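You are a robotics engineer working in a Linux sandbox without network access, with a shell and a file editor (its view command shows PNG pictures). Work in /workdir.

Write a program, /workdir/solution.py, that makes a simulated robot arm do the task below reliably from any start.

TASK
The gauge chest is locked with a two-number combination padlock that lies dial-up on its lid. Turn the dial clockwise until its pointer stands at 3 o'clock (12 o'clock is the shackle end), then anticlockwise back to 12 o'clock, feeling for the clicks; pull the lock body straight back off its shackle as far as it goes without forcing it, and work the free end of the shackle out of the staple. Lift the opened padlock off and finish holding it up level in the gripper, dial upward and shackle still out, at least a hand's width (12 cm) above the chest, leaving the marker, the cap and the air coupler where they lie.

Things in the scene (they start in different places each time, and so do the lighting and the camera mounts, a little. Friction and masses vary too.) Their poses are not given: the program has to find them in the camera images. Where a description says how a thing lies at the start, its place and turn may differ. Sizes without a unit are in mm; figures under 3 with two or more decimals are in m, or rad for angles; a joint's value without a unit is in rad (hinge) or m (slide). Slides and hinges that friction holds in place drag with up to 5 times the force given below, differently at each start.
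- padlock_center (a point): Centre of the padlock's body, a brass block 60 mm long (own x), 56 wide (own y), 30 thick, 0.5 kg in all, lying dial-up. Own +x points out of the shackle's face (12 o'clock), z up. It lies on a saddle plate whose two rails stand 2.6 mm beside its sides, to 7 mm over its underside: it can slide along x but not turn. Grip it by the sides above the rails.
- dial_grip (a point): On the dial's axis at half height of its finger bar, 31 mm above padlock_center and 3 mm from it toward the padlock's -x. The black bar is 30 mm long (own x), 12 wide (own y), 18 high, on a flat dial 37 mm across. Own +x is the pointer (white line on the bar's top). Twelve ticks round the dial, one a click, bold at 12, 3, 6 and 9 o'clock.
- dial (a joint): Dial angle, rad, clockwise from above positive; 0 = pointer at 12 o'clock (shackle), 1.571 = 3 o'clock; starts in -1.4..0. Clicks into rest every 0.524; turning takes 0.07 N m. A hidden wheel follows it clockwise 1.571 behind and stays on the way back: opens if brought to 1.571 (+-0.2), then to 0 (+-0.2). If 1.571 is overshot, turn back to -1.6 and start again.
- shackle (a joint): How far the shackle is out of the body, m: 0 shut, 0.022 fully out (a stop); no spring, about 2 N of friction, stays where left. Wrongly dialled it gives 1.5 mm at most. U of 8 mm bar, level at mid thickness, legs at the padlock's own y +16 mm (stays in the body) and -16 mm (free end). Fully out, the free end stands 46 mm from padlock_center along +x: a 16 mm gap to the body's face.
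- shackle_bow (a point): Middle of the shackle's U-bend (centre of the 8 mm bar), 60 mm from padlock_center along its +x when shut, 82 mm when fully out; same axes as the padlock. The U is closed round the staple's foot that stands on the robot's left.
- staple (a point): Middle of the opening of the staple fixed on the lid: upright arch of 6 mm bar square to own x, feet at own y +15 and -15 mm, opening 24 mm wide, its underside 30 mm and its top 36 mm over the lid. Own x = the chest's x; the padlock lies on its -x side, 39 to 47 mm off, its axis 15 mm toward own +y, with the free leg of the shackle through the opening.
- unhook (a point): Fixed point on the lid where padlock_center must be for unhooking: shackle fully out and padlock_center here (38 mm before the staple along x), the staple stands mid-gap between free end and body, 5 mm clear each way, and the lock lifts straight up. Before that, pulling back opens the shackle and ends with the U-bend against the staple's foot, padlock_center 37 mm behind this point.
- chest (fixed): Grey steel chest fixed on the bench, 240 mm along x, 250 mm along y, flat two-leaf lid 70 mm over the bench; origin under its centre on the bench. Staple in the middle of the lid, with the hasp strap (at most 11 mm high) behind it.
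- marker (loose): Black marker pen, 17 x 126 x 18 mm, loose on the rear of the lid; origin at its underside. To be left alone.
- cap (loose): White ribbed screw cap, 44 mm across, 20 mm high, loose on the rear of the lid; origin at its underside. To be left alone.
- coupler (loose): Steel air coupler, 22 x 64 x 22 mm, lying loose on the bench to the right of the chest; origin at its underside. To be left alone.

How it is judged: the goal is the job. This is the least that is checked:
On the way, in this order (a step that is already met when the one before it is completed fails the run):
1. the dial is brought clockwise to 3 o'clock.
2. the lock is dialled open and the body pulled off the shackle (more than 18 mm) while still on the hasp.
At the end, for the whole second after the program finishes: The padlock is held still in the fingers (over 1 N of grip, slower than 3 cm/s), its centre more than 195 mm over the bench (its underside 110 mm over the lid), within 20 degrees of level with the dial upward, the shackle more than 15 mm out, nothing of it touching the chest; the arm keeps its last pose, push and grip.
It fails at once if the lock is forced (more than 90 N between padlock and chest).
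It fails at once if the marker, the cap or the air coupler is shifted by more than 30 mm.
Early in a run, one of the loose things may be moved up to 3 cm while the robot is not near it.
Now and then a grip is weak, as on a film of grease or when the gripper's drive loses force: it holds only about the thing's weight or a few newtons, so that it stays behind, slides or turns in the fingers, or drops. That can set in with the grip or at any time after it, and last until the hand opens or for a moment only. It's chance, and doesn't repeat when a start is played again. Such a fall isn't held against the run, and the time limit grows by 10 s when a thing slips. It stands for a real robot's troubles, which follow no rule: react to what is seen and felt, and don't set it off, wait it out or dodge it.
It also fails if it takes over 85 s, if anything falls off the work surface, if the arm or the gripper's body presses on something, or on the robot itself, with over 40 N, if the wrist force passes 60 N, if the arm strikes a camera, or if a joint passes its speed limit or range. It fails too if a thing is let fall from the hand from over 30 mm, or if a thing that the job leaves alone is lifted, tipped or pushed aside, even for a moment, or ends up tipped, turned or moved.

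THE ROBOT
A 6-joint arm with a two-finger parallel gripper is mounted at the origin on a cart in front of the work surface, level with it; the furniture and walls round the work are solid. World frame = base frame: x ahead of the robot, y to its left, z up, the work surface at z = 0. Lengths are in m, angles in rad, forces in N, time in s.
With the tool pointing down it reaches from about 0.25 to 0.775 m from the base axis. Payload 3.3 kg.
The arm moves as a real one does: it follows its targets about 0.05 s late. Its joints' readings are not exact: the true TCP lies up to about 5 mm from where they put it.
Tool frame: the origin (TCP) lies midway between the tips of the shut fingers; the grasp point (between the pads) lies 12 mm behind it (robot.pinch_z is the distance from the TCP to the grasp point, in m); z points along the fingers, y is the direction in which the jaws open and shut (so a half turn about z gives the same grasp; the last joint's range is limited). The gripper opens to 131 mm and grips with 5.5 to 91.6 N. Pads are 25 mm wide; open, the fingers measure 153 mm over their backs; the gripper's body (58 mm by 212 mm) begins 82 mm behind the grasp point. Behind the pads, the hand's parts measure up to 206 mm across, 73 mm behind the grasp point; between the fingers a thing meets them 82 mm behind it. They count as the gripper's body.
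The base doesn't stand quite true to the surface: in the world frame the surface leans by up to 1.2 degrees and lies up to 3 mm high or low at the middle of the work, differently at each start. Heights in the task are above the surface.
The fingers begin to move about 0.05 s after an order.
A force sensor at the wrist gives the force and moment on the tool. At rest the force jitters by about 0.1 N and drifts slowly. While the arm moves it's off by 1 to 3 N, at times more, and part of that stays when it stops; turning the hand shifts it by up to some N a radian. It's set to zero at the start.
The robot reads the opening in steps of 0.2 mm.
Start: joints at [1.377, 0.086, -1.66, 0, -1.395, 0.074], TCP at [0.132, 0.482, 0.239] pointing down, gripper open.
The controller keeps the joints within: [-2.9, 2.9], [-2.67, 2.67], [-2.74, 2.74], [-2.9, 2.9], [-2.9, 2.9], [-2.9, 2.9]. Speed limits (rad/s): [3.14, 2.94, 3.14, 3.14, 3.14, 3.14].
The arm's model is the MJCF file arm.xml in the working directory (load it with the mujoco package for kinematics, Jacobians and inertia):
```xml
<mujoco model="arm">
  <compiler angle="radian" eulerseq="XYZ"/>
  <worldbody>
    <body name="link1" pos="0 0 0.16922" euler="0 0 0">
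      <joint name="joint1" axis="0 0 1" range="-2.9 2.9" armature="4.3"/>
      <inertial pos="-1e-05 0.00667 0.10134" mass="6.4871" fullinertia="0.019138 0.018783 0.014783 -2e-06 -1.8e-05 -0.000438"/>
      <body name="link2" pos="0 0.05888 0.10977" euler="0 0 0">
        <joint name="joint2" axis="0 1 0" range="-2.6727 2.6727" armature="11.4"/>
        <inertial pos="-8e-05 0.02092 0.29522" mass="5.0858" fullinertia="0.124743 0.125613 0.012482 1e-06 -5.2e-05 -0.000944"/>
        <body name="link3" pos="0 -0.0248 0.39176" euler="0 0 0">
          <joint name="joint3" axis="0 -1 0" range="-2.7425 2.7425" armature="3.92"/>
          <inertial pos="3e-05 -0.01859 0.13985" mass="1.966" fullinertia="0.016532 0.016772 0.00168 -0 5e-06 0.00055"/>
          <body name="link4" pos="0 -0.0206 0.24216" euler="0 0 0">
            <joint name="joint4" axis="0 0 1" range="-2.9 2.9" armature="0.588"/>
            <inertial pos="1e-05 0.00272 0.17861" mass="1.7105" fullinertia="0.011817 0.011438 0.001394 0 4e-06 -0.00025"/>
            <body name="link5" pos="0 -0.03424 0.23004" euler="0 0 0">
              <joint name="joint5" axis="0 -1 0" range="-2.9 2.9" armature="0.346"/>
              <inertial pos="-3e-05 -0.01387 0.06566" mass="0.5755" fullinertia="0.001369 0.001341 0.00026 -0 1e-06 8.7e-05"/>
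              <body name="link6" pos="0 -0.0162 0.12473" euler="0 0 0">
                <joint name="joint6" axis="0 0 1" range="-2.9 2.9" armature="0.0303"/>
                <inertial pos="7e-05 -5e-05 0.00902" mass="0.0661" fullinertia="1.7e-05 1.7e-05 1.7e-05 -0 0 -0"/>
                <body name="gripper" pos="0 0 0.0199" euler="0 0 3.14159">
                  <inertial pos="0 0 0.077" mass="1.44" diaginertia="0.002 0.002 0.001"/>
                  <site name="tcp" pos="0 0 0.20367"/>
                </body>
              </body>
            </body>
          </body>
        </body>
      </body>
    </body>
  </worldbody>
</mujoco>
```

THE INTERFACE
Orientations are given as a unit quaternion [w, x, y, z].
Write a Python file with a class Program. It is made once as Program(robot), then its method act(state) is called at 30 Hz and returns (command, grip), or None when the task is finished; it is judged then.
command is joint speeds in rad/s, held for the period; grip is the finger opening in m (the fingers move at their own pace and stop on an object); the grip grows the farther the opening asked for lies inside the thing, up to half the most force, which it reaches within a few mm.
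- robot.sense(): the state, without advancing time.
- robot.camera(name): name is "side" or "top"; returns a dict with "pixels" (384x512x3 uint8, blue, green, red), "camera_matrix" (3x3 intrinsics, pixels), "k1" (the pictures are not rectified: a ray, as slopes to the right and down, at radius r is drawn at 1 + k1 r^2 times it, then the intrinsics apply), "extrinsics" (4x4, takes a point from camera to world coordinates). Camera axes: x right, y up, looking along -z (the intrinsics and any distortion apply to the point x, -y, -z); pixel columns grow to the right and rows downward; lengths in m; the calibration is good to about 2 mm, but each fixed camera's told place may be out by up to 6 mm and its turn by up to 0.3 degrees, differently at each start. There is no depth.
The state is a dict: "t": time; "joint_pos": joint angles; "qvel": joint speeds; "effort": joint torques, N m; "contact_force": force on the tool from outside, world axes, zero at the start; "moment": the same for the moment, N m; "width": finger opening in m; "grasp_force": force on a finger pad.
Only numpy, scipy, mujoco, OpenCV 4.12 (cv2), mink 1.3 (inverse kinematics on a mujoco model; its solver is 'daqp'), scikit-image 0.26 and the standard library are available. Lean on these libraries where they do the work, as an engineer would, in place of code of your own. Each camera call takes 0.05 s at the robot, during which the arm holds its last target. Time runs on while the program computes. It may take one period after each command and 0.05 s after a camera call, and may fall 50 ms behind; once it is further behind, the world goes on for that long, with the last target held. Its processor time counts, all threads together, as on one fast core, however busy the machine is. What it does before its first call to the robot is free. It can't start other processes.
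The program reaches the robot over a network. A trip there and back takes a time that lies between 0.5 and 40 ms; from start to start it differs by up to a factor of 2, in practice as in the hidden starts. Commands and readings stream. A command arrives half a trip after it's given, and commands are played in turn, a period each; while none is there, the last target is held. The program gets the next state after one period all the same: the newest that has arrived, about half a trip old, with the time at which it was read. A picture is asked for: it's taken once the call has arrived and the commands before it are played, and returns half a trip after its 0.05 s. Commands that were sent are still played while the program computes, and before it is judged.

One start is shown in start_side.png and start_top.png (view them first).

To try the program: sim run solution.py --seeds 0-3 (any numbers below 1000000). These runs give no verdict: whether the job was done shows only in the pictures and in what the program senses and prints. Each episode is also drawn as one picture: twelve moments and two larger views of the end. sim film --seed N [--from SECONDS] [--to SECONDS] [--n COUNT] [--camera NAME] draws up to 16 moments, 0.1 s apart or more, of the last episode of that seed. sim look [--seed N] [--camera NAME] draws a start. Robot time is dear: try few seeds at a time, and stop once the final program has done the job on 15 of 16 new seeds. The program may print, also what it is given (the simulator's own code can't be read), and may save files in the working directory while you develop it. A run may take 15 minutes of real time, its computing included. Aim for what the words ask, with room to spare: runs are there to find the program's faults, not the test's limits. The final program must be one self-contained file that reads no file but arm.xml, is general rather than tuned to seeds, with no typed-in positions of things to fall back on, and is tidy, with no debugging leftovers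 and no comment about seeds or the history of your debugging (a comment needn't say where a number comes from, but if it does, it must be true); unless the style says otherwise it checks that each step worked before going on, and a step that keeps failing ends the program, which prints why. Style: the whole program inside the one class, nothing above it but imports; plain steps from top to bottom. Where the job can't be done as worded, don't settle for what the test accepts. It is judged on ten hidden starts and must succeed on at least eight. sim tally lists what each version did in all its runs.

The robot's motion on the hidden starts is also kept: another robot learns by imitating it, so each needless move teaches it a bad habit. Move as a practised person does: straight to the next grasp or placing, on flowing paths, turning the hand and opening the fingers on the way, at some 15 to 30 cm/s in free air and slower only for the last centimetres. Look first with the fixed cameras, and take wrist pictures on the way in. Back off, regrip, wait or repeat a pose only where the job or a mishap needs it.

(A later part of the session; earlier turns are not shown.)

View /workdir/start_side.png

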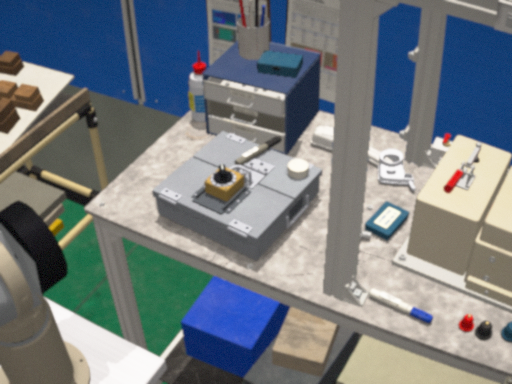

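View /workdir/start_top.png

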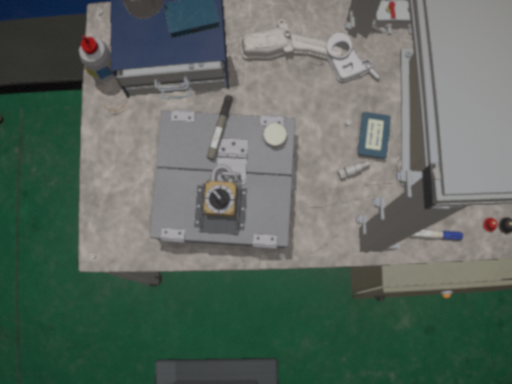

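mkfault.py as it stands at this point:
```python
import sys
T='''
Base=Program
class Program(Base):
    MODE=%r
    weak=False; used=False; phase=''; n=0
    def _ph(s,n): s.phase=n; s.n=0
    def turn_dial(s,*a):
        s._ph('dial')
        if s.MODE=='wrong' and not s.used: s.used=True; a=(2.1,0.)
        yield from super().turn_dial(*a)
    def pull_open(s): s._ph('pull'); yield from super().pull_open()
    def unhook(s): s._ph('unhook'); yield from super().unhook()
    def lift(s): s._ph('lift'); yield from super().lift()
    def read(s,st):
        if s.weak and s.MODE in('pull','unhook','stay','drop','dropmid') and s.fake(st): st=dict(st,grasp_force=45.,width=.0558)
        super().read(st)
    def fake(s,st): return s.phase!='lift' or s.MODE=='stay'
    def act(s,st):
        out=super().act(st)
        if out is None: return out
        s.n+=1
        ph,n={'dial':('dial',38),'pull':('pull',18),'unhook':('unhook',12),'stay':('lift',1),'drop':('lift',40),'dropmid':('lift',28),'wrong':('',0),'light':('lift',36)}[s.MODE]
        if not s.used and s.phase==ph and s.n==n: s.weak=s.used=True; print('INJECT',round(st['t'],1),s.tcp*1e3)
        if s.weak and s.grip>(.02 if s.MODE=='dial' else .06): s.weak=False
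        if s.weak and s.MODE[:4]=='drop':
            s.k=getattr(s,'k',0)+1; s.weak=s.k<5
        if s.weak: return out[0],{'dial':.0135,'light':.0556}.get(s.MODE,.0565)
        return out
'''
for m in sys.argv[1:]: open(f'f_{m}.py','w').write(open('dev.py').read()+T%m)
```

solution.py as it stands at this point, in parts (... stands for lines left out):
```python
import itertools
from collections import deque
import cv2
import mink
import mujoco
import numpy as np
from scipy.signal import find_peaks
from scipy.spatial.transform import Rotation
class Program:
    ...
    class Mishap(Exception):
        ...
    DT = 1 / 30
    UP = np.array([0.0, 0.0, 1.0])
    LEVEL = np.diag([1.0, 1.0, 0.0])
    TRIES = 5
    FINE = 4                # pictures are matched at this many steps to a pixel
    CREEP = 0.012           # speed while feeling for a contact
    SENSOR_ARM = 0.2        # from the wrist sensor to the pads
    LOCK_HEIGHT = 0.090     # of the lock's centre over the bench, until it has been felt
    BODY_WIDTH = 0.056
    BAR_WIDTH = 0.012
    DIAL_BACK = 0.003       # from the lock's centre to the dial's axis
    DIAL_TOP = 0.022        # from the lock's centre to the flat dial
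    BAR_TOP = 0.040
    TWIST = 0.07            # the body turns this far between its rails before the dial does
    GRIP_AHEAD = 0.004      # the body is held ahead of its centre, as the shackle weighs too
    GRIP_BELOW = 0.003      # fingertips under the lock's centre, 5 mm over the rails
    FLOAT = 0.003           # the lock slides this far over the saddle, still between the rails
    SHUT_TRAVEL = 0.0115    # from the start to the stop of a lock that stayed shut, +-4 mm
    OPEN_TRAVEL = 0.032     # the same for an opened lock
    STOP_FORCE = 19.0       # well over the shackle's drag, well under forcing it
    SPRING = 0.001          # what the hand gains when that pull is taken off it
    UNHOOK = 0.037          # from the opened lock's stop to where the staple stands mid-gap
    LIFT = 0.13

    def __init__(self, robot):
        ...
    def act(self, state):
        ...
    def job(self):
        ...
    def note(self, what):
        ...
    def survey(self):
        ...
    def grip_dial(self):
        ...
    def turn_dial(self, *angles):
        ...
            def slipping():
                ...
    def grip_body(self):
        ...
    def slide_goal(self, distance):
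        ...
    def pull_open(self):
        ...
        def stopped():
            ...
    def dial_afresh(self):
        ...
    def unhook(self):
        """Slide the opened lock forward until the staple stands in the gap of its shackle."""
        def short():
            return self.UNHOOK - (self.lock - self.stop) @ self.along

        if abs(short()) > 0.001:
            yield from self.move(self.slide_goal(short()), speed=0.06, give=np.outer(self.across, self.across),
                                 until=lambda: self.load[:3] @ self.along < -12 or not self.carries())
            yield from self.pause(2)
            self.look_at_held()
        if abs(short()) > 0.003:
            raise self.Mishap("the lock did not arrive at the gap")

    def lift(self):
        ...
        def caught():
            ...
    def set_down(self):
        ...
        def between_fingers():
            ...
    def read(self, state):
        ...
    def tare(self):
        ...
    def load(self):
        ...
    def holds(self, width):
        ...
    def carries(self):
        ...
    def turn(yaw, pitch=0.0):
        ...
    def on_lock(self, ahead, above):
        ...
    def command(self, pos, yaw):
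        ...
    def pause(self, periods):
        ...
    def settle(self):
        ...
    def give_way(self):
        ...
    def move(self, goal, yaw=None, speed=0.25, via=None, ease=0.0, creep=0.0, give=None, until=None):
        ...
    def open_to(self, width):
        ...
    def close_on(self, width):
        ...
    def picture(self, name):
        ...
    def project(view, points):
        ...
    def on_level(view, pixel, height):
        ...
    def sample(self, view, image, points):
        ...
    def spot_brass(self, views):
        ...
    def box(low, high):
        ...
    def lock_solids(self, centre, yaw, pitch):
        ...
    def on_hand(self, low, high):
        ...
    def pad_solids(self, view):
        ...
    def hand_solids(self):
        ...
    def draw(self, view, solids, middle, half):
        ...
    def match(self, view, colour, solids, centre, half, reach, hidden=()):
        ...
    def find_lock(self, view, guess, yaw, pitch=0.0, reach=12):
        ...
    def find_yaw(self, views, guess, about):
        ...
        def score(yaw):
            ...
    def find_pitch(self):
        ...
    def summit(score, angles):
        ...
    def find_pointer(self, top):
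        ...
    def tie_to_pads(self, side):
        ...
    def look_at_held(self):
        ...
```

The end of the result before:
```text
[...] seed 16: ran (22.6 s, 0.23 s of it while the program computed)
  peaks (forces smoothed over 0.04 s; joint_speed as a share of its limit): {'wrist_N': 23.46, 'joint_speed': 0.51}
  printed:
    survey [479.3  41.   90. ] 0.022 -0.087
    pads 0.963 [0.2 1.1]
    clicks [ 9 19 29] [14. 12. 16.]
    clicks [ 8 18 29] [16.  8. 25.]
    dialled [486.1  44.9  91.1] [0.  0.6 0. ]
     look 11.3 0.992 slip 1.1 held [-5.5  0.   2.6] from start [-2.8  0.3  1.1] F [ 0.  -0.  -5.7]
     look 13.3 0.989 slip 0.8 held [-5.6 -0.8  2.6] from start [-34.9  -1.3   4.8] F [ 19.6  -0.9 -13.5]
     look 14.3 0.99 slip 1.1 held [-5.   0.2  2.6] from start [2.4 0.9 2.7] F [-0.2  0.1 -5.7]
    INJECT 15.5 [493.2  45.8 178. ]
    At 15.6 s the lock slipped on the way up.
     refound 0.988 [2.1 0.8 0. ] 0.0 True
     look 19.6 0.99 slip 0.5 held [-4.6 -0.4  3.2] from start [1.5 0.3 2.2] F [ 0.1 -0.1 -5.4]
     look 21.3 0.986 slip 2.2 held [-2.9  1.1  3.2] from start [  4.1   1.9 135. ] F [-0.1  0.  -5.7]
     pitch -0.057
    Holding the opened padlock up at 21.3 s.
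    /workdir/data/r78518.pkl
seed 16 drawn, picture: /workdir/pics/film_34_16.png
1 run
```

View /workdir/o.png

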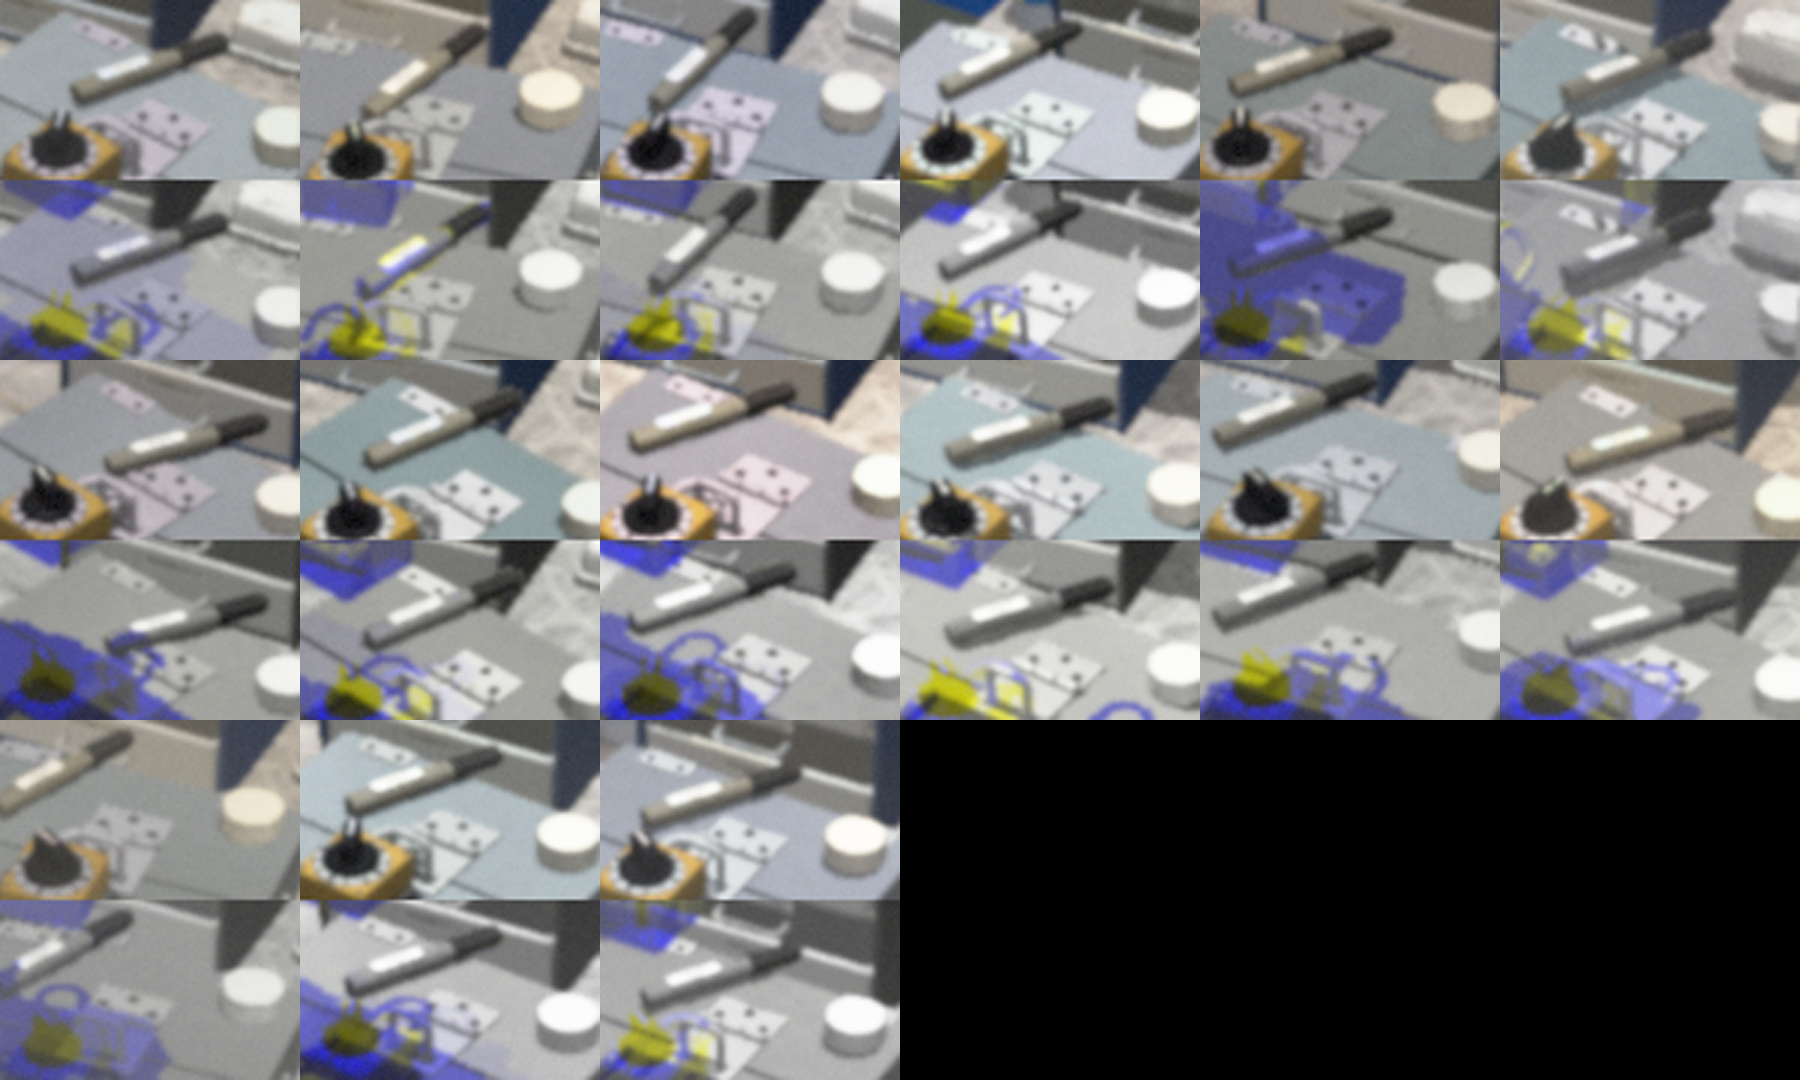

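```bash
cd /workdir; cp data/r23032.pkl old1.pkl; sim run dev.py --seeds 1; cat > v19.py <<'E'
import pickle,numpy as np,cv2,solution
P=solution.Program(None);R=[]
for f in ('old1.pkl','data/r23032.pkl'):
    pics=pickle.load(open(f,'rb'))[1];A=[]
    c=pics[3]['hand'][:3,3]+[.11,0.04,0];c[2]=.08;u,v=P.project(pics[-1],c).astype(int)
    for k in (2,-2,-1):
        a,b=[p['pixels'][v-30:v+35,u-40:u+40] for p in(pics[1],pics[k])]
        A.append(cv2.resize(np.hstack([np.dstack([a[...,1],b[...,1],b[...,1]])]+([b] if k==-2 else [])),None,fx=6,fy=6,interpolation=cv2.INTER_CUBIC))
    R.append(np.hstack(A))
cv2.imwrite('o.png',np.vstack(R))
E
python v19.py
```

View /workdir/o.png

```text
seed 1: ran (18.1 s, 0.1 s of it while the program computed)
  peaks (forces smoothed over 0.04 s; joint_speed as a share of its limit): {'wrist_N': 25.27, 'joint_speed': 0.55}
  printed:
    survey [513.6 -92.6  90. ] 0.157 -0.44
    pads 0.895 [1.2 3.4]
    clicks [ 7 17 27 37] [50. 40. 39. 42.]
    clicks [11 20 30 40] [63. 37. 42.  4.]
    dialled [522.  -99.8  90. ] [ 0.1 -0.6  0. ]
     look 12.2 0.98 slip 1.1 held [-4.2  1.1  2.6] from start [-1.6  0.9  1.1] F [-0.2 -0.1 -6.2]
     look 14.0 0.982 slip 0.3 held [-4.3  0.9  2.6] from start [-31.4   1.7   4.7] F [ 20.2   1.1 -15.9]
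     look 15.1 0.979 slip 0.5 held [-3.9  1.3  2.6] from start [5.7 0.4 2.7] F [-0.4 -0.3 -6.4]
     look 16.8 0.977 slip 1.3 held [-2.7  0.9  2.6] from start [  7.2  -0.1 134.5] F [-0.3 -0.1 -6.4]
     pitch 0.002
    Holding the opened padlock up at 16.8 s.
    /workdir/data/r23032.pkl
seed 1 drawn, picture: /workdir/pics/film_35_1.png
1 run
```

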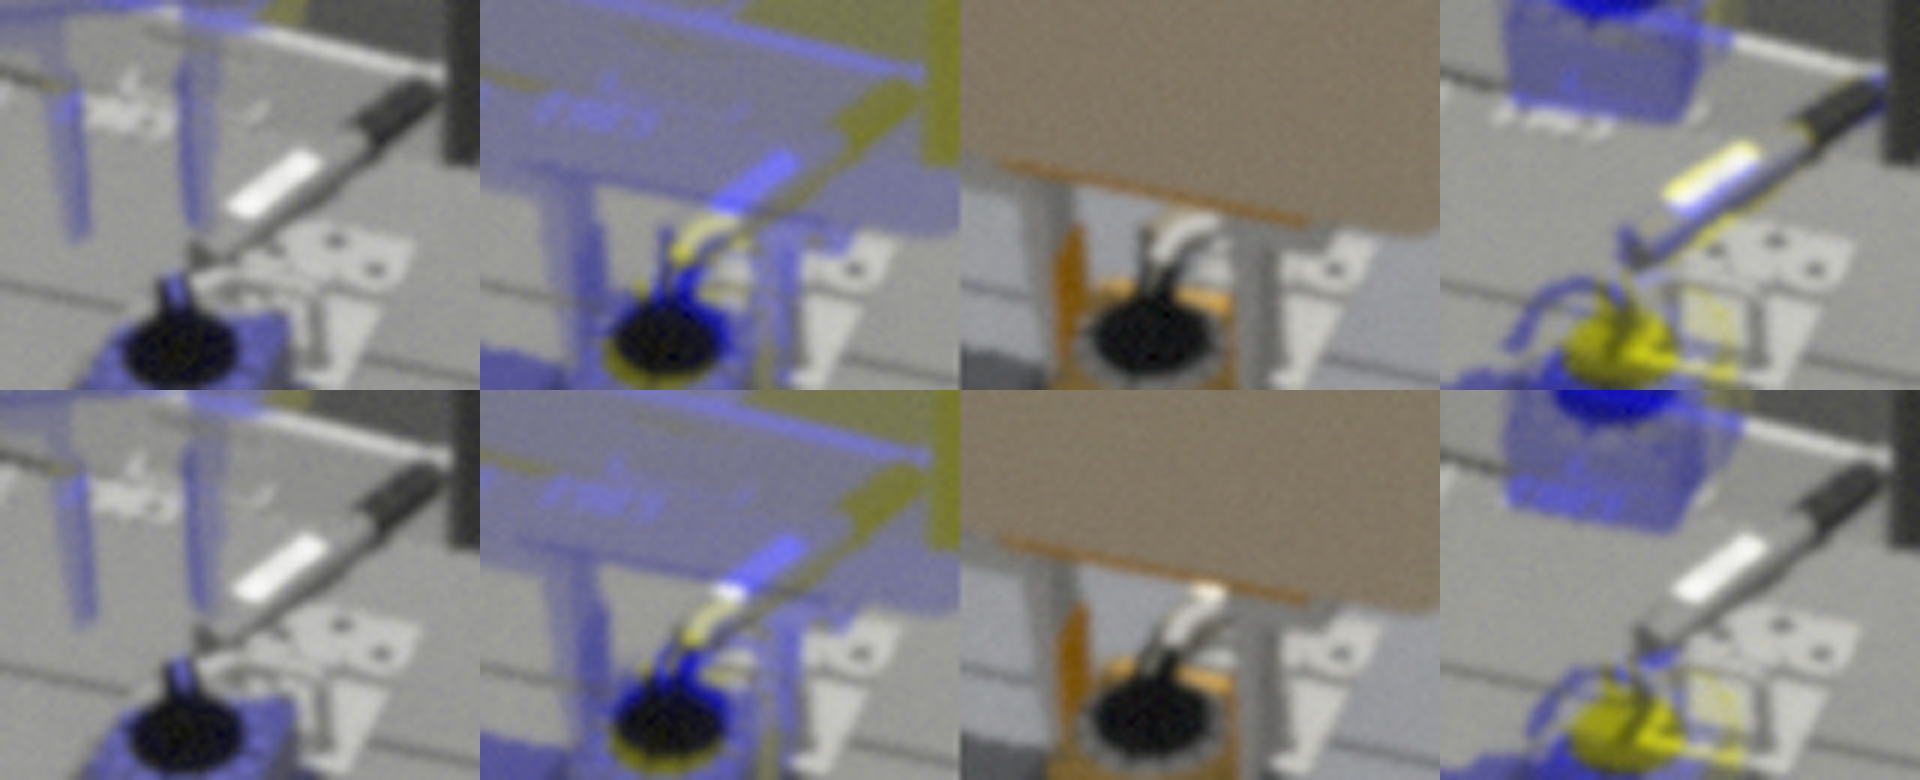

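```bash
cd /workdir; python - <<'E'
s=open('solution.py').read()
def rep(a,b):
    global s
    assert s.count(a)==1,a
    s=s.replace(a,b)
rep("self.move(self.slide_goal(short()), speed=0.06,","self.move(self.slide_goal(short()) + self.RISE * self.UP, speed=0.06,")
rep("    SHUT_TRAVEL =","    RISE = 0.0013           # and a little higher forward, where the shackle may pass over the marker\n    SHUT_TRAVEL =")
open('solution.py','w').write(s)
E
cat solution.py; awk 'length>125' solution.py; sim run dev.py --seeds 1
```

```text
import itertools
from collections import deque

import cv2
import mink
import mujoco
import numpy as np
from scipy.signal import find_peaks
from scipy.spatial.transform import Rotation


class Program:
    """Dials a combination padlock open, takes it off its staple and holds it up.

    The steps are generators that yield one joint-speed command per control period.
    Positions are in the frame of the arm's own joint readings; the side camera is tied
    to that frame by finding the finger pads in its picture.
    """

    class Mishap(Exception):
        """A step went wrong in a way that a fresh grip may put right."""

    DT = 1 / 30
    UP = np.array([0.0, 0.0, 1.0])
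    LEVEL = np.diag([1.0, 1.0, 0.0])
    TRIES = 5
    FINE = 4                # pictures are matched at this many steps to a pixel
    CREEP = 0.012           # speed while feeling for a contact
    SENSOR_ARM = 0.2        # from the wrist sensor to the pads

    LOCK_HEIGHT = 0.090     # of the lock's centre over the bench, until it has been felt
    BODY_WIDTH = 0.056
    BAR_WIDTH = 0.012
    DIAL_BACK = 0.003       # from the lock's centre to the dial's axis
    DIAL_TOP = 0.022        # from the lock's centre to the flat dial
    BAR_TOP = 0.040
    TWIST = 0.07            # the body turns this far between its rails before the dial does
    GRIP_AHEAD = 0.004      # the body is held ahead of its centre, as the shackle weighs too
    GRIP_BELOW = 0.003      # fingertips under the lock's centre, 5 mm over the rails
    FLOAT = 0.003           # the lock slides this far over the saddle, still between the rails
    RISE = 0.0013           # and a little higher forward, where the shackle may pass over the marker
    SHUT_TRAVEL = 0.0115    # from the start to the stop of a lock that stayed shut, +-4 mm
    OPEN_TRAVEL = 0.032     # the same for an opened lock
    STOP_FORCE = 19.0       # well over the shackle's drag, well under forcing it
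    SPRING = 0.001          # what the hand gains when that pull is taken off it
    UNHOOK = 0.037          # from the opened lock's stop to where the staple stands mid-gap
    LIFT = 0.13

    def __init__(self, robot):
        self.robot = robot
        model = mujoco.MjModel.from_xml_path("arm.xml")
        self.target = mink.Configuration(model)
        self.measured = mink.Configuration(model)
        self.task = mink.FrameTask("tcp", "site", position_cost=1.0, orientation_cost=0.3)
        self.wrenches = deque(maxlen=6)
        self.grip = 0.131
        self.side_shift = np.zeros(2)   # pixels between the side camera's calibration and the arm
        self.dial_angle = 0.0
        self.stop = None                # the lock's centre when pulled fully open
        self.opened = False
        self.on_saddle = True
        self.steps = self.job()

    def act(self, state):
        self.read(state)
        try:
            speeds = next(self.steps, None)
        except RuntimeError as reason:
            print(f"Giving up at {state['t']:.1f} s: {reason}.")
            return None
        return None if speeds is None else (speeds, self.grip)

    # ---- the job ----

    def job(self):
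        self.target.update(self.state["joint_pos"])
        self.pos, self.yaw = self.tcp, np.arctan2(self.hand[1, 0], self.hand[0, 0])
        self.survey()
        self.start = yield from self.grip_dial()
        yield from self.turn_dial(np.pi / 2, 0.0)
        for _ in range(self.TRIES):
            try:
                yield from self.grip_body()
                if self.on_saddle and self.stop is None:
                    yield from self.pull_open()
                if self.on_saddle:
                    yield from self.unhook()
                yield from self.lift()
                print(f"Holding the opened padlock up at {self.state['t']:.1f} s.")
                return
            except self.Mishap as mishap:
                self.note(mishap)
                yield from self.set_down()
        raise RuntimeError("the padlock could not be taken off")

    def note(self, what):
        print(f"At {self.state['t']:.1f} s {what}.")

    def survey(self):
        """Find the lock, its heading and its pointer with both cameras."""
        views = top, _ = self.picture("top"), self.picture("side")
        guess, _ = self.find_lock(top, self.spot_brass(views), 0.0, reach=24)
        self.lock_yaw = self.chest_yaw = self.find_yaw(views, guess, 0.0)
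        self.along, self.across = self.turn(self.chest_yaw).T[:2]
        self.lock, score = self.find_lock(top, guess, self.lock_yaw)
        self.dial_angle = self.find_pointer(top)
        if score < 0.7 or not -1.8 < self.dial_angle < 0.4:
            raise RuntimeError("the padlock and its pointer were not made out")

    def grip_dial(self):
        """Come down astride the bar until the fingertips feel the dial, and close on it.

        Returns where the lock lay.
        """
        for _ in range(self.TRIES):
            hover = self.on_lock(-self.DIAL_BACK, self.BAR_TOP + 0.04)
            via = np.r_[0.8 * hover[:2] + 0.2 * self.pos[:2], max(self.pos[2], hover[2])]
            self.grip = 0.030
            yield from self.move(hover, self.lock_yaw - self.dial_angle, speed=0.28, via=via)
            yield from self.pause(2)
            side = self.picture("side")
            self.tie_to_pads(side)
            self.lock, score = self.find_lock(side, self.lock, self.lock_yaw)
            if score < 0.7:
                raise RuntimeError("the side camera does not see the padlock")

            self.tare()
            touched = yield from self.move(self.on_lock(-self.DIAL_BACK, self.DIAL_TOP - 0.011), speed=0.09, creep=0.019,
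                                           via=self.on_lock(-self.DIAL_BACK, self.BAR_TOP + 0.015),
                                           until=lambda: self.load[2] > 3.5)
            height = self.tcp[2] - self.DIAL_TOP
            if not touched or height > self.lock[2] + 0.010:
                self.note("the fingers did not come down on the dial")
                continue

            # The felt height fixes how far along the camera's line of sight the lock lies.
            self.lock = self.on_level(side, self.project(side, self.lock), height)
            yield from self.move(self.on_lock(-self.DIAL_BACK, self.DIAL_TOP + 0.004), speed=0.04)
            yield from self.settle()
            yield from self.close_on(self.BAR_WIDTH)
            if self.state["width"] > self.BAR_WIDTH - 0.002:
                return self.lock
            self.note("the fingers missed the bar")
        raise RuntimeError("the dial could not be gripped")

    def turn_dial(self, *angles):
        """Turn the pointer to each angle in turn, feeling that the bar follows and clicks."""
        for angle in angles:
            sense = np.sign(angle - self.dial_angle)
            goal = self.lock_yaw - angle - sense * self.TWIST
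            torques = []

            def slipping():
                torques.append(sense * self.state["moment"][2])
                return not self.holds(self.BAR_WIDTH)

            for _ in range(self.TRIES):
                if not slipping():
                    yield from self.move(self.pos, goal, speed=0.19, give=self.LEVEL, until=slipping)
                    yield from self.pause(2)
                    if not slipping():
                        break
                self.note("the grip on the dial gave way")
                yield from self.open_to(self.BAR_WIDTH + 0.016)
                yield from self.close_on(self.BAR_WIDTH)
            else:
                raise RuntimeError("the dial keeps slipping")
            clicks, _ = find_peaks(torques, prominence=0.035, distance=5)
            if len(clicks) == 0:
                raise RuntimeError("the dial does not click")
            self.dial_angle = angle
        # The last click holds the body to the dial, so turning back squares it between the rails.
        yield from self.move(self.pos, self.lock_yaw, speed=0.1, give=self.LEVEL)
        yield from self.pause(1)
        self.lock = np.r_[(self.tcp + self.DIAL_BACK * self.along)[:2], self.lock[2]]

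    def grip_body(self):
        """Bring the open fingers down beside the body, close on it and take its weight."""
        yield from self.open_to(self.BODY_WIDTH + (0.020 if self.on_saddle else 0.030))
        goal = self.on_lock(self.GRIP_AHEAD, -self.GRIP_BELOW)
        if self.pos[2] > goal[2] + 0.06:
            yield from self.move(goal + 0.05 * self.UP, self.lock_yaw, speed=0.2)
        self.tare()
        blocked = yield from self.move(goal, self.lock_yaw, speed=0.06, via=np.r_[goal[:2], self.pos[2]], creep=0.003,
                                       until=lambda: self.load[2] > 7)
        if blocked and self.tcp[2] > goal[2] + 0.006:
            yield from self.move(self.pos + 0.04 * self.UP, speed=0.1)
            raise self.Mishap("the fingers did not get down beside the body")
        self.tare()
        yield from self.close_on(self.BODY_WIDTH)
        if not self.holds(self.BODY_WIDTH):
            raise self.Mishap("the body is not firmly held")
        self.held = self.lock - self.tcp
        if self.on_saddle:
            yield from self.move(self.pos + self.FLOAT * self.UP, self.chest_yaw, speed=0.04)
            yield from self.settle()
            self.lock_yaw = self.chest_yaw
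        self.look_at_held()

    def slide_goal(self, distance):
        """The hand's goal for sliding the lock forward this far, onto the saddle's middle line."""
        aside = (self.start - self.lock) @ self.across
        return np.r_[(self.tcp + distance * self.along + aside * self.across)[:2], self.pos[2]]

    def pull_open(self):
        """Pull the body back until the shackle's bend is felt to stop against the staple."""
        def stopped():
            return self.load[:3] @ self.along > self.STOP_FORCE

        nearest = (self.lock - self.start) @ self.along + self.OPEN_TRAVEL - 0.004
        ended_early = yield from self.move(self.slide_goal(-nearest - 0.017), speed=0.035, creep=0.017,
                                           give=np.outer(self.across, self.across),
                                           until=lambda: stopped() or not self.carries())
        at_stop = stopped()
        slip = self.look_at_held()
        if self.opened and not ended_early and slip < 0.004:
            self.on_saddle = False  # it had fallen clear of the staple
            return
        if not at_stop:
            raise self.Mishap("the body slipped before the stop was felt")
        if not self.opened and (self.start - self.lock) @ self.along < (self.SHUT_TRAVEL + self.OPEN_TRAVEL) / 2:
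            yield from self.dial_afresh()
            raise self.Mishap("the lock had stayed shut and was dialled afresh")
        self.opened, self.stop = True, self.lock - self.SPRING * self.along
        if slip > 0.004:
            raise self.Mishap("the body slid in the fingers")

    def dial_afresh(self):
        """Let go of the body, clear the hidden wheel and dial the combination again."""
        yield from self.move(self.pos + 0.004 * self.along, speed=0.03)
        yield from self.open_to(self.BODY_WIDTH + 0.020)
        yield from self.move(self.pos + 0.04 * self.UP, speed=0.15)
        yield from self.grip_dial()
        yield from self.turn_dial(-1.6, np.pi / 2, 0.0)

    def unhook(self):
        """Slide the opened lock forward until the staple stands in the gap of its shackle."""
        def short():
            return self.UNHOOK - (self.lock - self.stop) @ self.along

        if abs(short()) > 0.001:
            yield from self.move(self.slide_goal(short()) + self.RISE * self.UP, speed=0.06, give=np.outer(self.across, self.across),
                                 until=lambda: self.load[:3] @ self.along < -12 or not self.carries())
            yield from self.pause(2)
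            self.look_at_held()
        if abs(short()) > 0.003:
            raise self.Mishap("the lock did not arrive at the gap")

    def lift(self):
        """Lift straight up, slowly past the staple, and see that the lock came along level."""
        def caught():
            return self.load[2] < -18

        low = self.pos
        ended_early = yield from self.move(low + self.LIFT * self.UP, speed=0.16, ease=0.022,
                                           until=lambda: caught() or self.tcp[2] > low[2] + 0.008 and not self.carries())
        if caught():
            self.stop = None
            raise self.Mishap("the shackle caught on the staple")
        if ended_early:
            raise self.Mishap("the lock slipped on the way up")
        yield from self.pause(3)
        slip, pitch = self.look_at_held(), self.find_pitch()
        yield from self.pause(1)
        if slip > 0.006 or abs(pitch) > 0.22 or not self.carries():
            raise self.Mishap("the lock shifted in the fingers")

    def set_down(self):
        """After a mishap: lower the lock if it is still in the fingers, let go and find it again."""
        def between_fingers():
            return self.state["width"] > self.BODY_WIDTH - 0.004

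        floor = np.r_[self.pos[:2], self.start[2] - self.GRIP_BELOW]
        if self.grip < self.BODY_WIDTH and self.pos[2] > floor[2] + 0.015:
            yield from self.pause(3)
            if between_fingers():
                yield from self.move(floor, speed=0.08, creep=0.010, until=lambda: self.load[2] > 3 or not between_fingers())
            if not between_fingers():
                self.stop = None  # a fall may have knocked the shackle in
                self.grip = self.BODY_WIDTH + 0.030
                yield from self.pause(20)
        yield from self.open_to(max(self.grip, self.BODY_WIDTH + 0.020))
        yield from self.pause(3)

        side = self.picture("side")
        guess, _ = self.find_lock(side, np.r_[self.tcp[:2], self.start[2]], self.lock_yaw, reach=45)
        yaw = self.find_yaw([side], guess, self.lock_yaw)
        self.lock, score = self.find_lock(side, guess, yaw)
        if score < 0.88:
            raise RuntimeError("the padlock no longer lies level and dial-up in sight")
        between_rails = abs((self.lock - self.start) @ self.across) < 0.005 and abs(yaw - self.chest_yaw) < 0.15
        self.on_saddle = between_rails or not self.opened
        self.lock_yaw = self.chest_yaw if abs(yaw - self.chest_yaw) < 0.05 else yaw

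    # ---- feel and motion ----

    def read(self, state):
        self.state = state
        self.wrenches.append(np.r_[state["contact_force"], state["moment"]])
        self.measured.update(state["joint_pos"])
        self.hand = self.measured.get_transform_frame_to_world("tcp", "site").as_matrix()
        self.tcp = self.hand[:3, 3].copy()

    def tare(self):
        self.rest = np.mean(self.wrenches, axis=0)

    @property
    def load(self):
        """Force and moment on the hand since the last tare."""
        return self.wrenches[-1] - self.rest

    def holds(self, width):
        return abs(self.state["width"] - width) < 0.002 and self.state["grasp_force"] > 15

    def carries(self):
        """Whether the body is held and its weight hangs on the hand."""
        return self.holds(self.BODY_WIDTH) and np.mean(self.wrenches, axis=0)[2] - self.rest[2] < -2.2

    @staticmethod
    def turn(yaw, pitch=0.0):
        return Rotation.from_euler("ZY", [yaw, pitch]).as_matrix()

    def on_lock(self, ahead, above):
        return self.lock + self.turn(self.lock_yaw) @ [ahead, 0, above]

    def command(self, pos, yaw):
        """Joint speeds that bring the target to the given tool-down pose in one period."""
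        self.pos, self.yaw = pos, yaw
        down = mink.SO3.from_matrix(self.turn(yaw) @ np.diag([1.0, -1.0, -1.0]))
        self.task.set_target(mink.SE3.from_rotation_and_translation(down, pos))
        before = self.target.q.copy()
        for _ in range(2):
            self.target.integrate_inplace(mink.solve_ik(self.target, [self.task], 1.0, "daqp", 1e-6), 1.0)
        return (self.target.q - before) / self.DT

    def pause(self, periods):
        for _ in range(periods):
            yield np.zeros(6)

    def settle(self):
        """Let the arm overcome its joints' friction and rise to its target's height."""
        for _ in range(15):
            if self.tcp[2] > self.pos[2] - 0.0018:
                return
            yield from self.pause(1)

    def give_way(self):
        """One period's step along a sideways push, read from the moment, which drifts less than the force."""
        push = np.array([-self.load[4], self.load[3], 0]) / self.SENSOR_ARM
        return push * max(1 - 2.5 / (np.linalg.norm(push) + 1e-9), 0) * 0.0005 * self.DT

    def move(self, goal, yaw=None, speed=0.25, via=None, ease=0.0, creep=0.0, give=None, until=None):
        """Glide to the goal, bending toward `via`; returns True if `until` ended the move early.

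        The first `ease` metres are taken slowly and the last `creep` metres at feeling speed.
        `give` projects onto the directions in which the hand yields to a push.
        """
        yaw = self.yaw if yaw is None else yaw
        via = (self.pos + goal) / 2 if via is None else via
        u = np.linspace(0, 1, 50)[:, None]
        path = np.c_[(1 - u) ** 2 * self.pos + 2 * u * (1 - u) * via + u ** 2 * goal, self.yaw + u * (yaw - self.yaw)]
        strides = np.linalg.norm(np.diff(path, axis=0) * [1, 1, 1, 0.12], axis=1)  # a radian counts as 12 cm
        arc = np.r_[0, np.cumsum(strides)]
        done, pace, drift = 0.0, 0.0, np.zeros(3)
        while done < arc[-1]:
            cruise = 0.04 if done < ease else speed
            acceleration = min(0.6, 4 * cruise)
            braking = np.sqrt(1.6 * acceleration * max(arc[-1] - creep - done, 0))
            pace = min(pace + acceleration * self.DT, cruise, max(braking, self.CREEP))
            done += pace * self.DT
            if give is not None:
                drift += give @ self.give_way()
            pose = np.array([np.interp(done, arc, column) for column in path.T])
            yield self.command(pose[:3] + drift, pose[3])
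            if until is not None and until():
                return True
        return False

    def open_to(self, width):
        self.grip = width
        for _ in range(30):
            if self.state["width"] > width - 0.008:
                return
            yield from self.pause(1)
        raise RuntimeError("the fingers do not open")

    def close_on(self, width):
        """Close the fingers gently on a thing of the given width, letting it centre the hand."""
        openings = np.arange(self.state["width"], width - 0.010, -0.06 * self.DT)
        for self.grip in np.r_[openings, [width - 0.010] * 3]:
            yield self.command(self.pos + self.give_way(), self.yaw)

    # ---- vision ----

    def picture(self, name):
        """A camera's picture with two colour maps: one keeps thin pads true, one ignores shadows on brass."""
        view = dict(self.robot.camera(name))
        self.read(self.robot.sense())
        blue, green, red = cv2.split(view["pixels"].astype(np.float32))
        view["orange"] = (red - blue) / 400
        view["yellow"] = (red - blue) / (red + green + blue + 25) * (green > 0.5 * red)
        view["shift"] = self.side_shift if name == "side" else np.zeros(2)
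        return view

    @staticmethod
    def project(view, points):
        pose, matrix = view["extrinsics"], view["camera_matrix"]
        local = (points - pose[:3, 3]) @ pose[:3, :3]
        slopes = local[..., :2] / local[..., 2:] * [-1, 1]
        slopes = slopes * (1 + view["k1"] * np.sum(slopes ** 2, axis=-1, keepdims=True))
        return slopes * np.diag(matrix)[:2] + matrix[:2, 2] + view["shift"]

    @staticmethod
    def on_level(view, pixel, height):
        """The point at the given height that is seen at the pixel."""
        pose = view["extrinsics"]
        slopes = cv2.undistortPoints(np.reshape(pixel - view["shift"], (1, 1, 2)), view["camera_matrix"],
                                     np.array([view["k1"], 0, 0, 0])).ravel()
        ray = pose[:3, :3] @ [slopes[0], -slopes[1], -1]
        return pose[:3, 3] + ray * (height - pose[2, 3]) / ray[2]

    def sample(self, view, image, points):
        pixels = self.project(view, points).astype(np.float32)
        return cv2.remap(image, pixels[..., 0], pixels[..., 1], cv2.INTER_LINEAR)

    def spot_brass(self, views):
        """The place within the arm's reach where all the views show most brass at the lock's height."""
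        x, y = np.meshgrid(np.arange(0.25, 0.78, 0.004), np.arange(-0.35, 0.35, 0.004))
        grid = np.dstack([x, y, np.full_like(x, self.LOCK_HEIGHT)])
        maps = [np.maximum(self.sample(view, view["yellow"], grid + 0.008 * self.UP), 0) for view in views]
        maps = [np.clip(yellow - cv2.blur(yellow, (41, 41)) - 0.04, 0, 0.1) for yellow in maps]
        brass = np.prod([cv2.GaussianBlur(yellow, (0, 0), 7) for yellow in maps], axis=0)
        return grid[np.unravel_index(brass.argmax(), brass.shape)]

    @staticmethod
    def box(low, high):
        return np.array(list(itertools.product(*zip(low, high))))

    def lock_solids(self, centre, yaw, pitch):
        """The lock as convex solids (corners, is yellow), in the order they cover each other."""
        body = np.vstack([self.box((-0.027, -0.025, -0.012), (0.027, 0.025, 0.015)),
                          self.box((-0.029, -0.024, -0.010), (0.029, 0.024, 0.013)),
                          self.box((-0.026, -0.027, -0.010), (0.026, 0.027, 0.013))])
        ring = np.array([(0.026 * np.cos(a), 0.026 * np.sin(a), z)
                         for a in np.linspace(0, 2 * np.pi, 24) for z in (0.015, 0.0165)])
        bar = self.box((-0.015, -0.006, self.DIAL_TOP), (0.015, 0.006, self.BAR_TOP)) @ self.turn(-self.dial_angle).T
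        axis = np.array([-self.DIAL_BACK, 0, 0])
        parts = [(body, 1), (ring + axis, 0), (bar + axis, 0)]
        if self.on_saddle and centre[2] < self.LOCK_HEIGHT + 0.015:
            parts.append((self.box((-0.07, -0.0336, -0.015), (0.03, -0.0306, -0.008)), 0))  # the near rail
        return [(corners @ self.turn(yaw, pitch).T + centre, yellow) for corners, yellow in parts]

    def on_hand(self, low, high):
        return self.box(low, high) @ self.hand[:3, :3].T + self.tcp

    def pad_solids(self, view):
        """The orange pads and the fingers behind them, in the order they cover each other."""
        eye = (view["extrinsics"][:3, 3] - self.tcp) @ self.hand[:3, 1]
        half = self.state["width"] / 2
        solids = []
        for side in (-1, 1) if eye > 0 else (1, -1):
            pad = self.on_hand((-0.010, side * (half + 0.0007), -0.049), (0.010, side * (half + 0.0020), -0.004))
            back = self.on_hand((-0.010, side * (half + 0.0020), -0.08), (0.010, side * (half + 0.008), 0))
            solids += [(back, 0), (pad, 1)] if side * eye < half else [(pad, 1), (back, 0)]
        return solids

    def hand_solids(self):
        """The fingers and the gripper's body, drawn a little large."""
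        half = self.state["width"] / 2
        fingers = [self.on_hand((-0.014, side * (half - 0.002), -0.09), (0.014, side * (half + 0.013), 0.002))
                   for side in (-1, 1)]
        return [(corners, 1) for corners in fingers + [self.on_hand((-0.032, -0.11, -0.2), (0.032, 0.11, -0.082))]]

    def draw(self, view, solids, middle, half):
        """The solids as seen in a square of the picture round a pixel, at FINE times its resolution."""
        drawing = np.zeros((2 * half * self.FINE,) * 2, np.float32)
        for corners, value in solids:
            outline = ((self.project(view, corners) - middle + half + 0.5) * self.FINE - 0.5) * 16
            cv2.fillConvexPoly(drawing, cv2.convexHull(np.round(outline).astype(np.int32)), value, shift=4)
        return drawing

    def match(self, view, colour, solids, centre, half, reach, hidden=()):
        """Slide a drawing of the solids over a colour map, leaving out what is hidden.

        Returns the best offset in pixels and its correlation.
        """
        middle = np.round(self.project(view, centre))
        drawing = cv2.GaussianBlur(self.draw(view, solids, middle, half), (0, 0), 0.7 * self.FINE)
        visible = 1 - self.draw(view, hidden, middle, half + reach)
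        window = cv2.getRectSubPix(view[colour], (2 * (half + reach),) * 2, tuple(middle - 0.5))
        window = cv2.resize(window, None, fx=self.FINE, fy=self.FINE, interpolation=cv2.INTER_CUBIC)
        background = max(np.median(window[::8, ::8][visible[::8, ::8] > 0]), -0.02)
        window = np.clip(window - float(background) - 0.06, 0, 0.2) * visible
        shown = np.maximum(cv2.matchTemplate(visible, drawing ** 2, cv2.TM_CCORR), 0.4 * np.sum(drawing ** 2))
        scores = cv2.matchTemplate(window, drawing, cv2.TM_CCORR) / np.sqrt(shown)
        _, score, _, (column, row) = cv2.minMaxLoc(scores[1:-1, 1:-1])
        score /= np.linalg.norm(window[row + 1:, column + 1:][:len(drawing), :len(drawing)]) + 1e-6
        around = scores[row:row + 3, column:column + 3]
        peak = [(a - c) / (2 * (a - 2 * b + c) - 1e-9) for a, b, c in (around[1], around[:, 1])]
        return (np.array([column, row]) + 1 + np.clip(peak, -1, 1)) / self.FINE - reach, score

    def find_lock(self, view, guess, yaw, pitch=0.0, reach=12):
        """The lock's centre at the height of the guess, and how well it matches."""
        offset, score = self.match(view, "yellow", self.lock_solids(guess, yaw, pitch), guess, 26, reach, self.hand_solids())
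        return self.on_level(view, self.project(view, guess) + offset, guess[2]), score

    def find_yaw(self, views, guess, about):
        """The lock's heading within an eighth of a turn of the given one."""
        def score(yaw):
            return sum(self.find_lock(view, guess, yaw)[1] for view in views)

        rough = max(about + np.linspace(-0.72, 0.72, 9), key=score)
        return self.summit(score, rough + np.linspace(-0.14, 0.14, 7))

    def find_pitch(self):
        """How far the held lock is tipped about the jaws' axis in the last picture of it."""
        return self.summit(lambda pitch: self.find_lock(self.side, self.lock, self.lock_yaw, pitch)[1],
                           np.linspace(-0.45, 0.45, 7))

    @staticmethod
    def summit(score, angles):
        """The angle of the best score, from a smooth curve through the scores at the given angles."""
        curve = np.polynomial.Polynomial.fit(angles, [score(angle) for angle in angles], 4)
        fine, values = curve.linspace(200)
        return fine[np.argmax(values)]

    def find_pointer(self, top):
        """The dial's angle, from the white line on the black bar."""
        angles = np.radians(np.arange(-180, 180, 2))
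        rays = np.c_[np.cos(self.lock_yaw - angles), np.sin(self.lock_yaw - angles), 0 * angles]
        points = self.on_lock(-self.DIAL_BACK, self.BAR_TOP) + np.linspace(0.005, 0.012, 8)[:, None, None] * rays
        light = self.sample(top, top["pixels"].mean(axis=2, dtype=np.float32), points).mean(axis=0)
        weights = np.maximum(light - (light.max() + np.median(light)) / 2, 0)
        return np.angle(weights @ np.exp(1j * angles))

    def tie_to_pads(self, side):
        """Correct the side camera by where it sees the finger pads."""
        offset, score = self.match(side, "orange", self.pad_solids(side), self.tcp + 0.026 * self.UP, 19, 12)
        if score < 0.6:
            raise RuntimeError("the side camera does not see the finger pads")
        side["shift"] = self.side_shift = self.side_shift + offset

    def look_at_held(self):
        """Find the held lock again; returns how far it has moved in the fingers since the last look."""
        self.side = self.picture("side")
        expected = self.tcp + self.held
        self.lock, score = self.find_lock(self.side, expected, self.lock_yaw)
        if score < 0.7:
            raise self.Mishap("the lock is not where the fingers should have it")
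        self.held = self.lock - self.tcp
        return np.linalg.norm(self.lock - expected)
            yield from self.move(self.slide_goal(short()) + self.RISE * self.UP, speed=0.06, give=np.outer(self.across, self.across),
seed 1: ran (18.11 s, 0.14 s of it while the program computed)
  peaks (forces smoothed over 0.04 s; joint_speed as a share of its limit): {'wrist_N': 23.46, 'joint_speed': 0.53}
  printed:
    survey [513.6 -92.6  90. ] 0.157 -0.44
    pads 0.889 [1.2 3.4]
    clicks [ 7 17 27 37] [28. 38. 44. 46.]
    clicks [10 20 30] [31. 42. 40.]
    dialled [ 521.7 -100.    90. ] [-0.7 -0.7  0. ]
     look 12.3 0.981 slip 0.5 held [-4.  -0.2  2.6] from start [-1.9 -0.1  1.1] F [ 0.5 -4.  -9. ]
     look 14.0 0.978 slip 0.2 held [-4.1 -0.1  2.6] from start [-30.1  -1.5   5.9] F [ 21.1  -0.  -11. ]
     look 15.1 0.978 slip 0.5 held [-3.6 -0.   2.6] from start [7.1 0.2 4.1] F [-0.3 -0.2 -6.5]
     look 16.8 0.976 slip 1.4 held [-2.3 -0.5  2.6] from start [  8.6  -0.3 135.8] F [-0.2 -0.1 -6.5]
     pitch -0.002
    Holding the opened padlock up at 16.8 s.
    /workdir/data/r23032.pkl
seed 1 drawn, picture: /workdir/pics/film_36_1.png
1 run
```

```bash
cd /workdir; python - <<'E'
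s=open('solution.py').read()
def rep(a,b):
    global s
    assert s.count(a)==1,a
    s=s.replace(a,b)
rep('''            yield from self.move(self.slide_goal(short()) + self.RISE * self.UP, speed=0.06, give=np.outer(self.across, self.across),
''','''            yield from self.move(self.slide_goal(short()) + self.RISE * self.UP, speed=0.06,
                                 give=np.outer(self.across, self.across),
''')
rep("# what the hand gains when that pull is taken off it","# the arm and the pads relax this far when that pull is taken off")
rep("        goal = self.on_lock(self.GRIP_AHEAD, -self.GRIP_BELOW)\n","        goal = self.on_lock(self.GRIP_AHEAD, -self.GRIP_BELOW) - self.seen_aside * self.across\n")
rep('''self.chest_yaw, speed=0.04)
            yield from self.settle()
            self.lock_yaw = self.chest_yaw
        self.look_at_held()
''','''self.chest_yaw, speed=0.04, give=self.LEVEL)
            yield from self.settle()
            self.lock_yaw = self.chest_yaw
        self.look_at_held()
        self.seen_aside = self.held @ self.turn(self.lock_yaw)[:, 1]
''')
rep("        self.dial_angle = 0.0\n","        self.seen_aside = 0.0           # how far off centre that camera shows a lock centred by the jaws\n        self.dial_angle = 0.0\n")
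open('solution.py','w').write(s)
E
python mkfault.py pull; sim run f_pull.py --seeds 12; sim run solution.py --seeds 100-107
```

```text
seed 12: ran (20.14 s, 0.2 s of it while the program computed)
  peaks (forces smoothed over 0.04 s; joint_speed as a share of its limit): {'wrist_N': 23.58, 'joint_speed': 0.51}
  printed:
    survey [505.2  57.8  90. ] 0.013 -0.543
    pads 0.916 [-4.9  1.3]
    clicks [ 7 17 26 36 49] [17. 20.  7. 16. 16.]
    clicks [ 7 18 29] [18. 10. 16.]
    dialled [505.1  51.8  88.3] [0.3 4.7 0. ]
     look 11.6 0.994 slip 3.0 held [-4.1 -3.   2.6] from start [-1.   1.5  1.2] F [-0.2 -0.1 -5.6]
    INJECT 12.2 [497.2  54.6  89.8]
     look 12.5 0.995 slip 6.9 held [ 2.3 -5.7  2.6] from start [-17.3  -2.7   3.8] F [-1.1  0.2  0.1]
    At 12.5 s the body slipped before the stop was felt.
     refound 0.993 [-13.8  -0.    0. ] 0.0 True
     look 14.5 0.992 slip 0.4 held [-3.9 -2.8  2.8] from start [-13.4   0.3   1.4] F [-0.  -0.1 -6.1]
     look 16.1 0.992 slip 0.8 held [-4.  -3.5  2.8] from start [-32.5  -1.    6.3] F [ 20.1  -0.4 -12.6]
     look 17.1 0.992 slip 0.8 held [-3.5 -2.9  2.8] from start [4.6 0.5 4.2] F [-0.  -0.2 -6.2]
     look 18.8 0.95 slip 1.7 held [-3.  -1.3  2.8] from start [  5.4   2.2 135.9] F [ 0.3 -0.3 -6.2]
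     pitch -0.075
    Holding the opened padlock up at 18.8 s.
    /workdir/data/r62819.pkl
seed 12 drawn, picture: /workdir/pics/film_37_12.png
1 run
seed 100: ran (25.16 s, 0.36 s of it while the program computed)
  peaks (forces smoothed over 0.04 s; joint_speed as a share of its limit): {'wrist_N': 25.18, 'joint_speed': 0.53}
  printed:
    At 11.7 s the body slipped before the stop was felt.
    At 13.4 s the body slipped before the stop was felt.
    At 15.1 s the body slipped before the stop was felt.
    At 17.3 s the body slipped before the stop was felt.
    Holding the opened padlock up at 23.9 s.
seed 101: ran (17.97 s, 0.09 s of it while the program computed)
  peaks (forces smoothed over 0.04 s; joint_speed as a share of its limit): {'wrist_N': 23.43, 'joint_speed': 0.53}
  printed:
    Holding the opened padlock up at 16.7 s.
seed 102: ran (17.93 s, 0.13 s of it while the program computed)
  peaks (forces smoothed over 0.04 s; joint_speed as a share of its limit): {'wrist_N': 24.44, 'joint_speed': 0.53}
  printed:
    Holding the opened padlock up at 16.6 s.
seed 103: ran (18.41 s, 0.17 s of it while the program computed)
  peaks (forces smoothed over 0.04 s; joint_speed as a share of its limit): {'wrist_N': 23.11, 'joint_speed': 0.51}
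  printed:
    Holding the opened padlock up at 17.1 s.
seed 104: ran (21.14 s, 0.22 s of it while the program computed)
  peaks (forces smoothed over 0.04 s; joint_speed as a share of its limit): {'wrist_N': 23.97, 'joint_speed': 0.53}
  printed:
    At 14.5 s the body slipped before the stop was felt.
    Holding the opened padlock up at 19.8 s.
seed 105: ran (17.02 s, 0.12 s of it while the program computed)
  peaks (forces smoothed over 0.04 s; joint_speed as a share of its limit): {'wrist_N': 23.67, 'joint_speed': 0.51}
  printed:
    Holding the opened padlock up at 15.7 s.
seed 106: ran (18.77 s, 0.13 s of it while the program computed)
  peaks (forces smoothed over 0.04 s; joint_speed as a share of its limit): {'wrist_N': 23.25, 'joint_speed': 0.51}
  printed:
    Holding the opened padlock up at 17.5 s.
seed 107: ran (18.6 s, 0.23 s of it while the program computed)
  peaks (forces smoothed over 0.04 s; joint_speed as a share of its limit): {'wrist_N': 22.58, 'joint_speed': 0.53}
  printed:
    Holding the opened padlock up at 17.3 s.
seed 100 drawn, picture: /workdir/pics/film_45_100.png
seed 101 drawn, picture: /workdir/pics/film_45_101.png
seed 102 drawn, picture: /workdir/pics/film_45_102.png
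seed 103 drawn, picture: /workdir/pics/film_45_103.png
seed 104 drawn, picture: /workdir/pics/film_45_104.png
seed 105 drawn, picture: /workdir/pics/film_45_105.png
seed 106 drawn, picture: /workdir/pics/film_45_106.png
seed 107 drawn, picture: /workdir/pics/film_45_107.png
8 run
```

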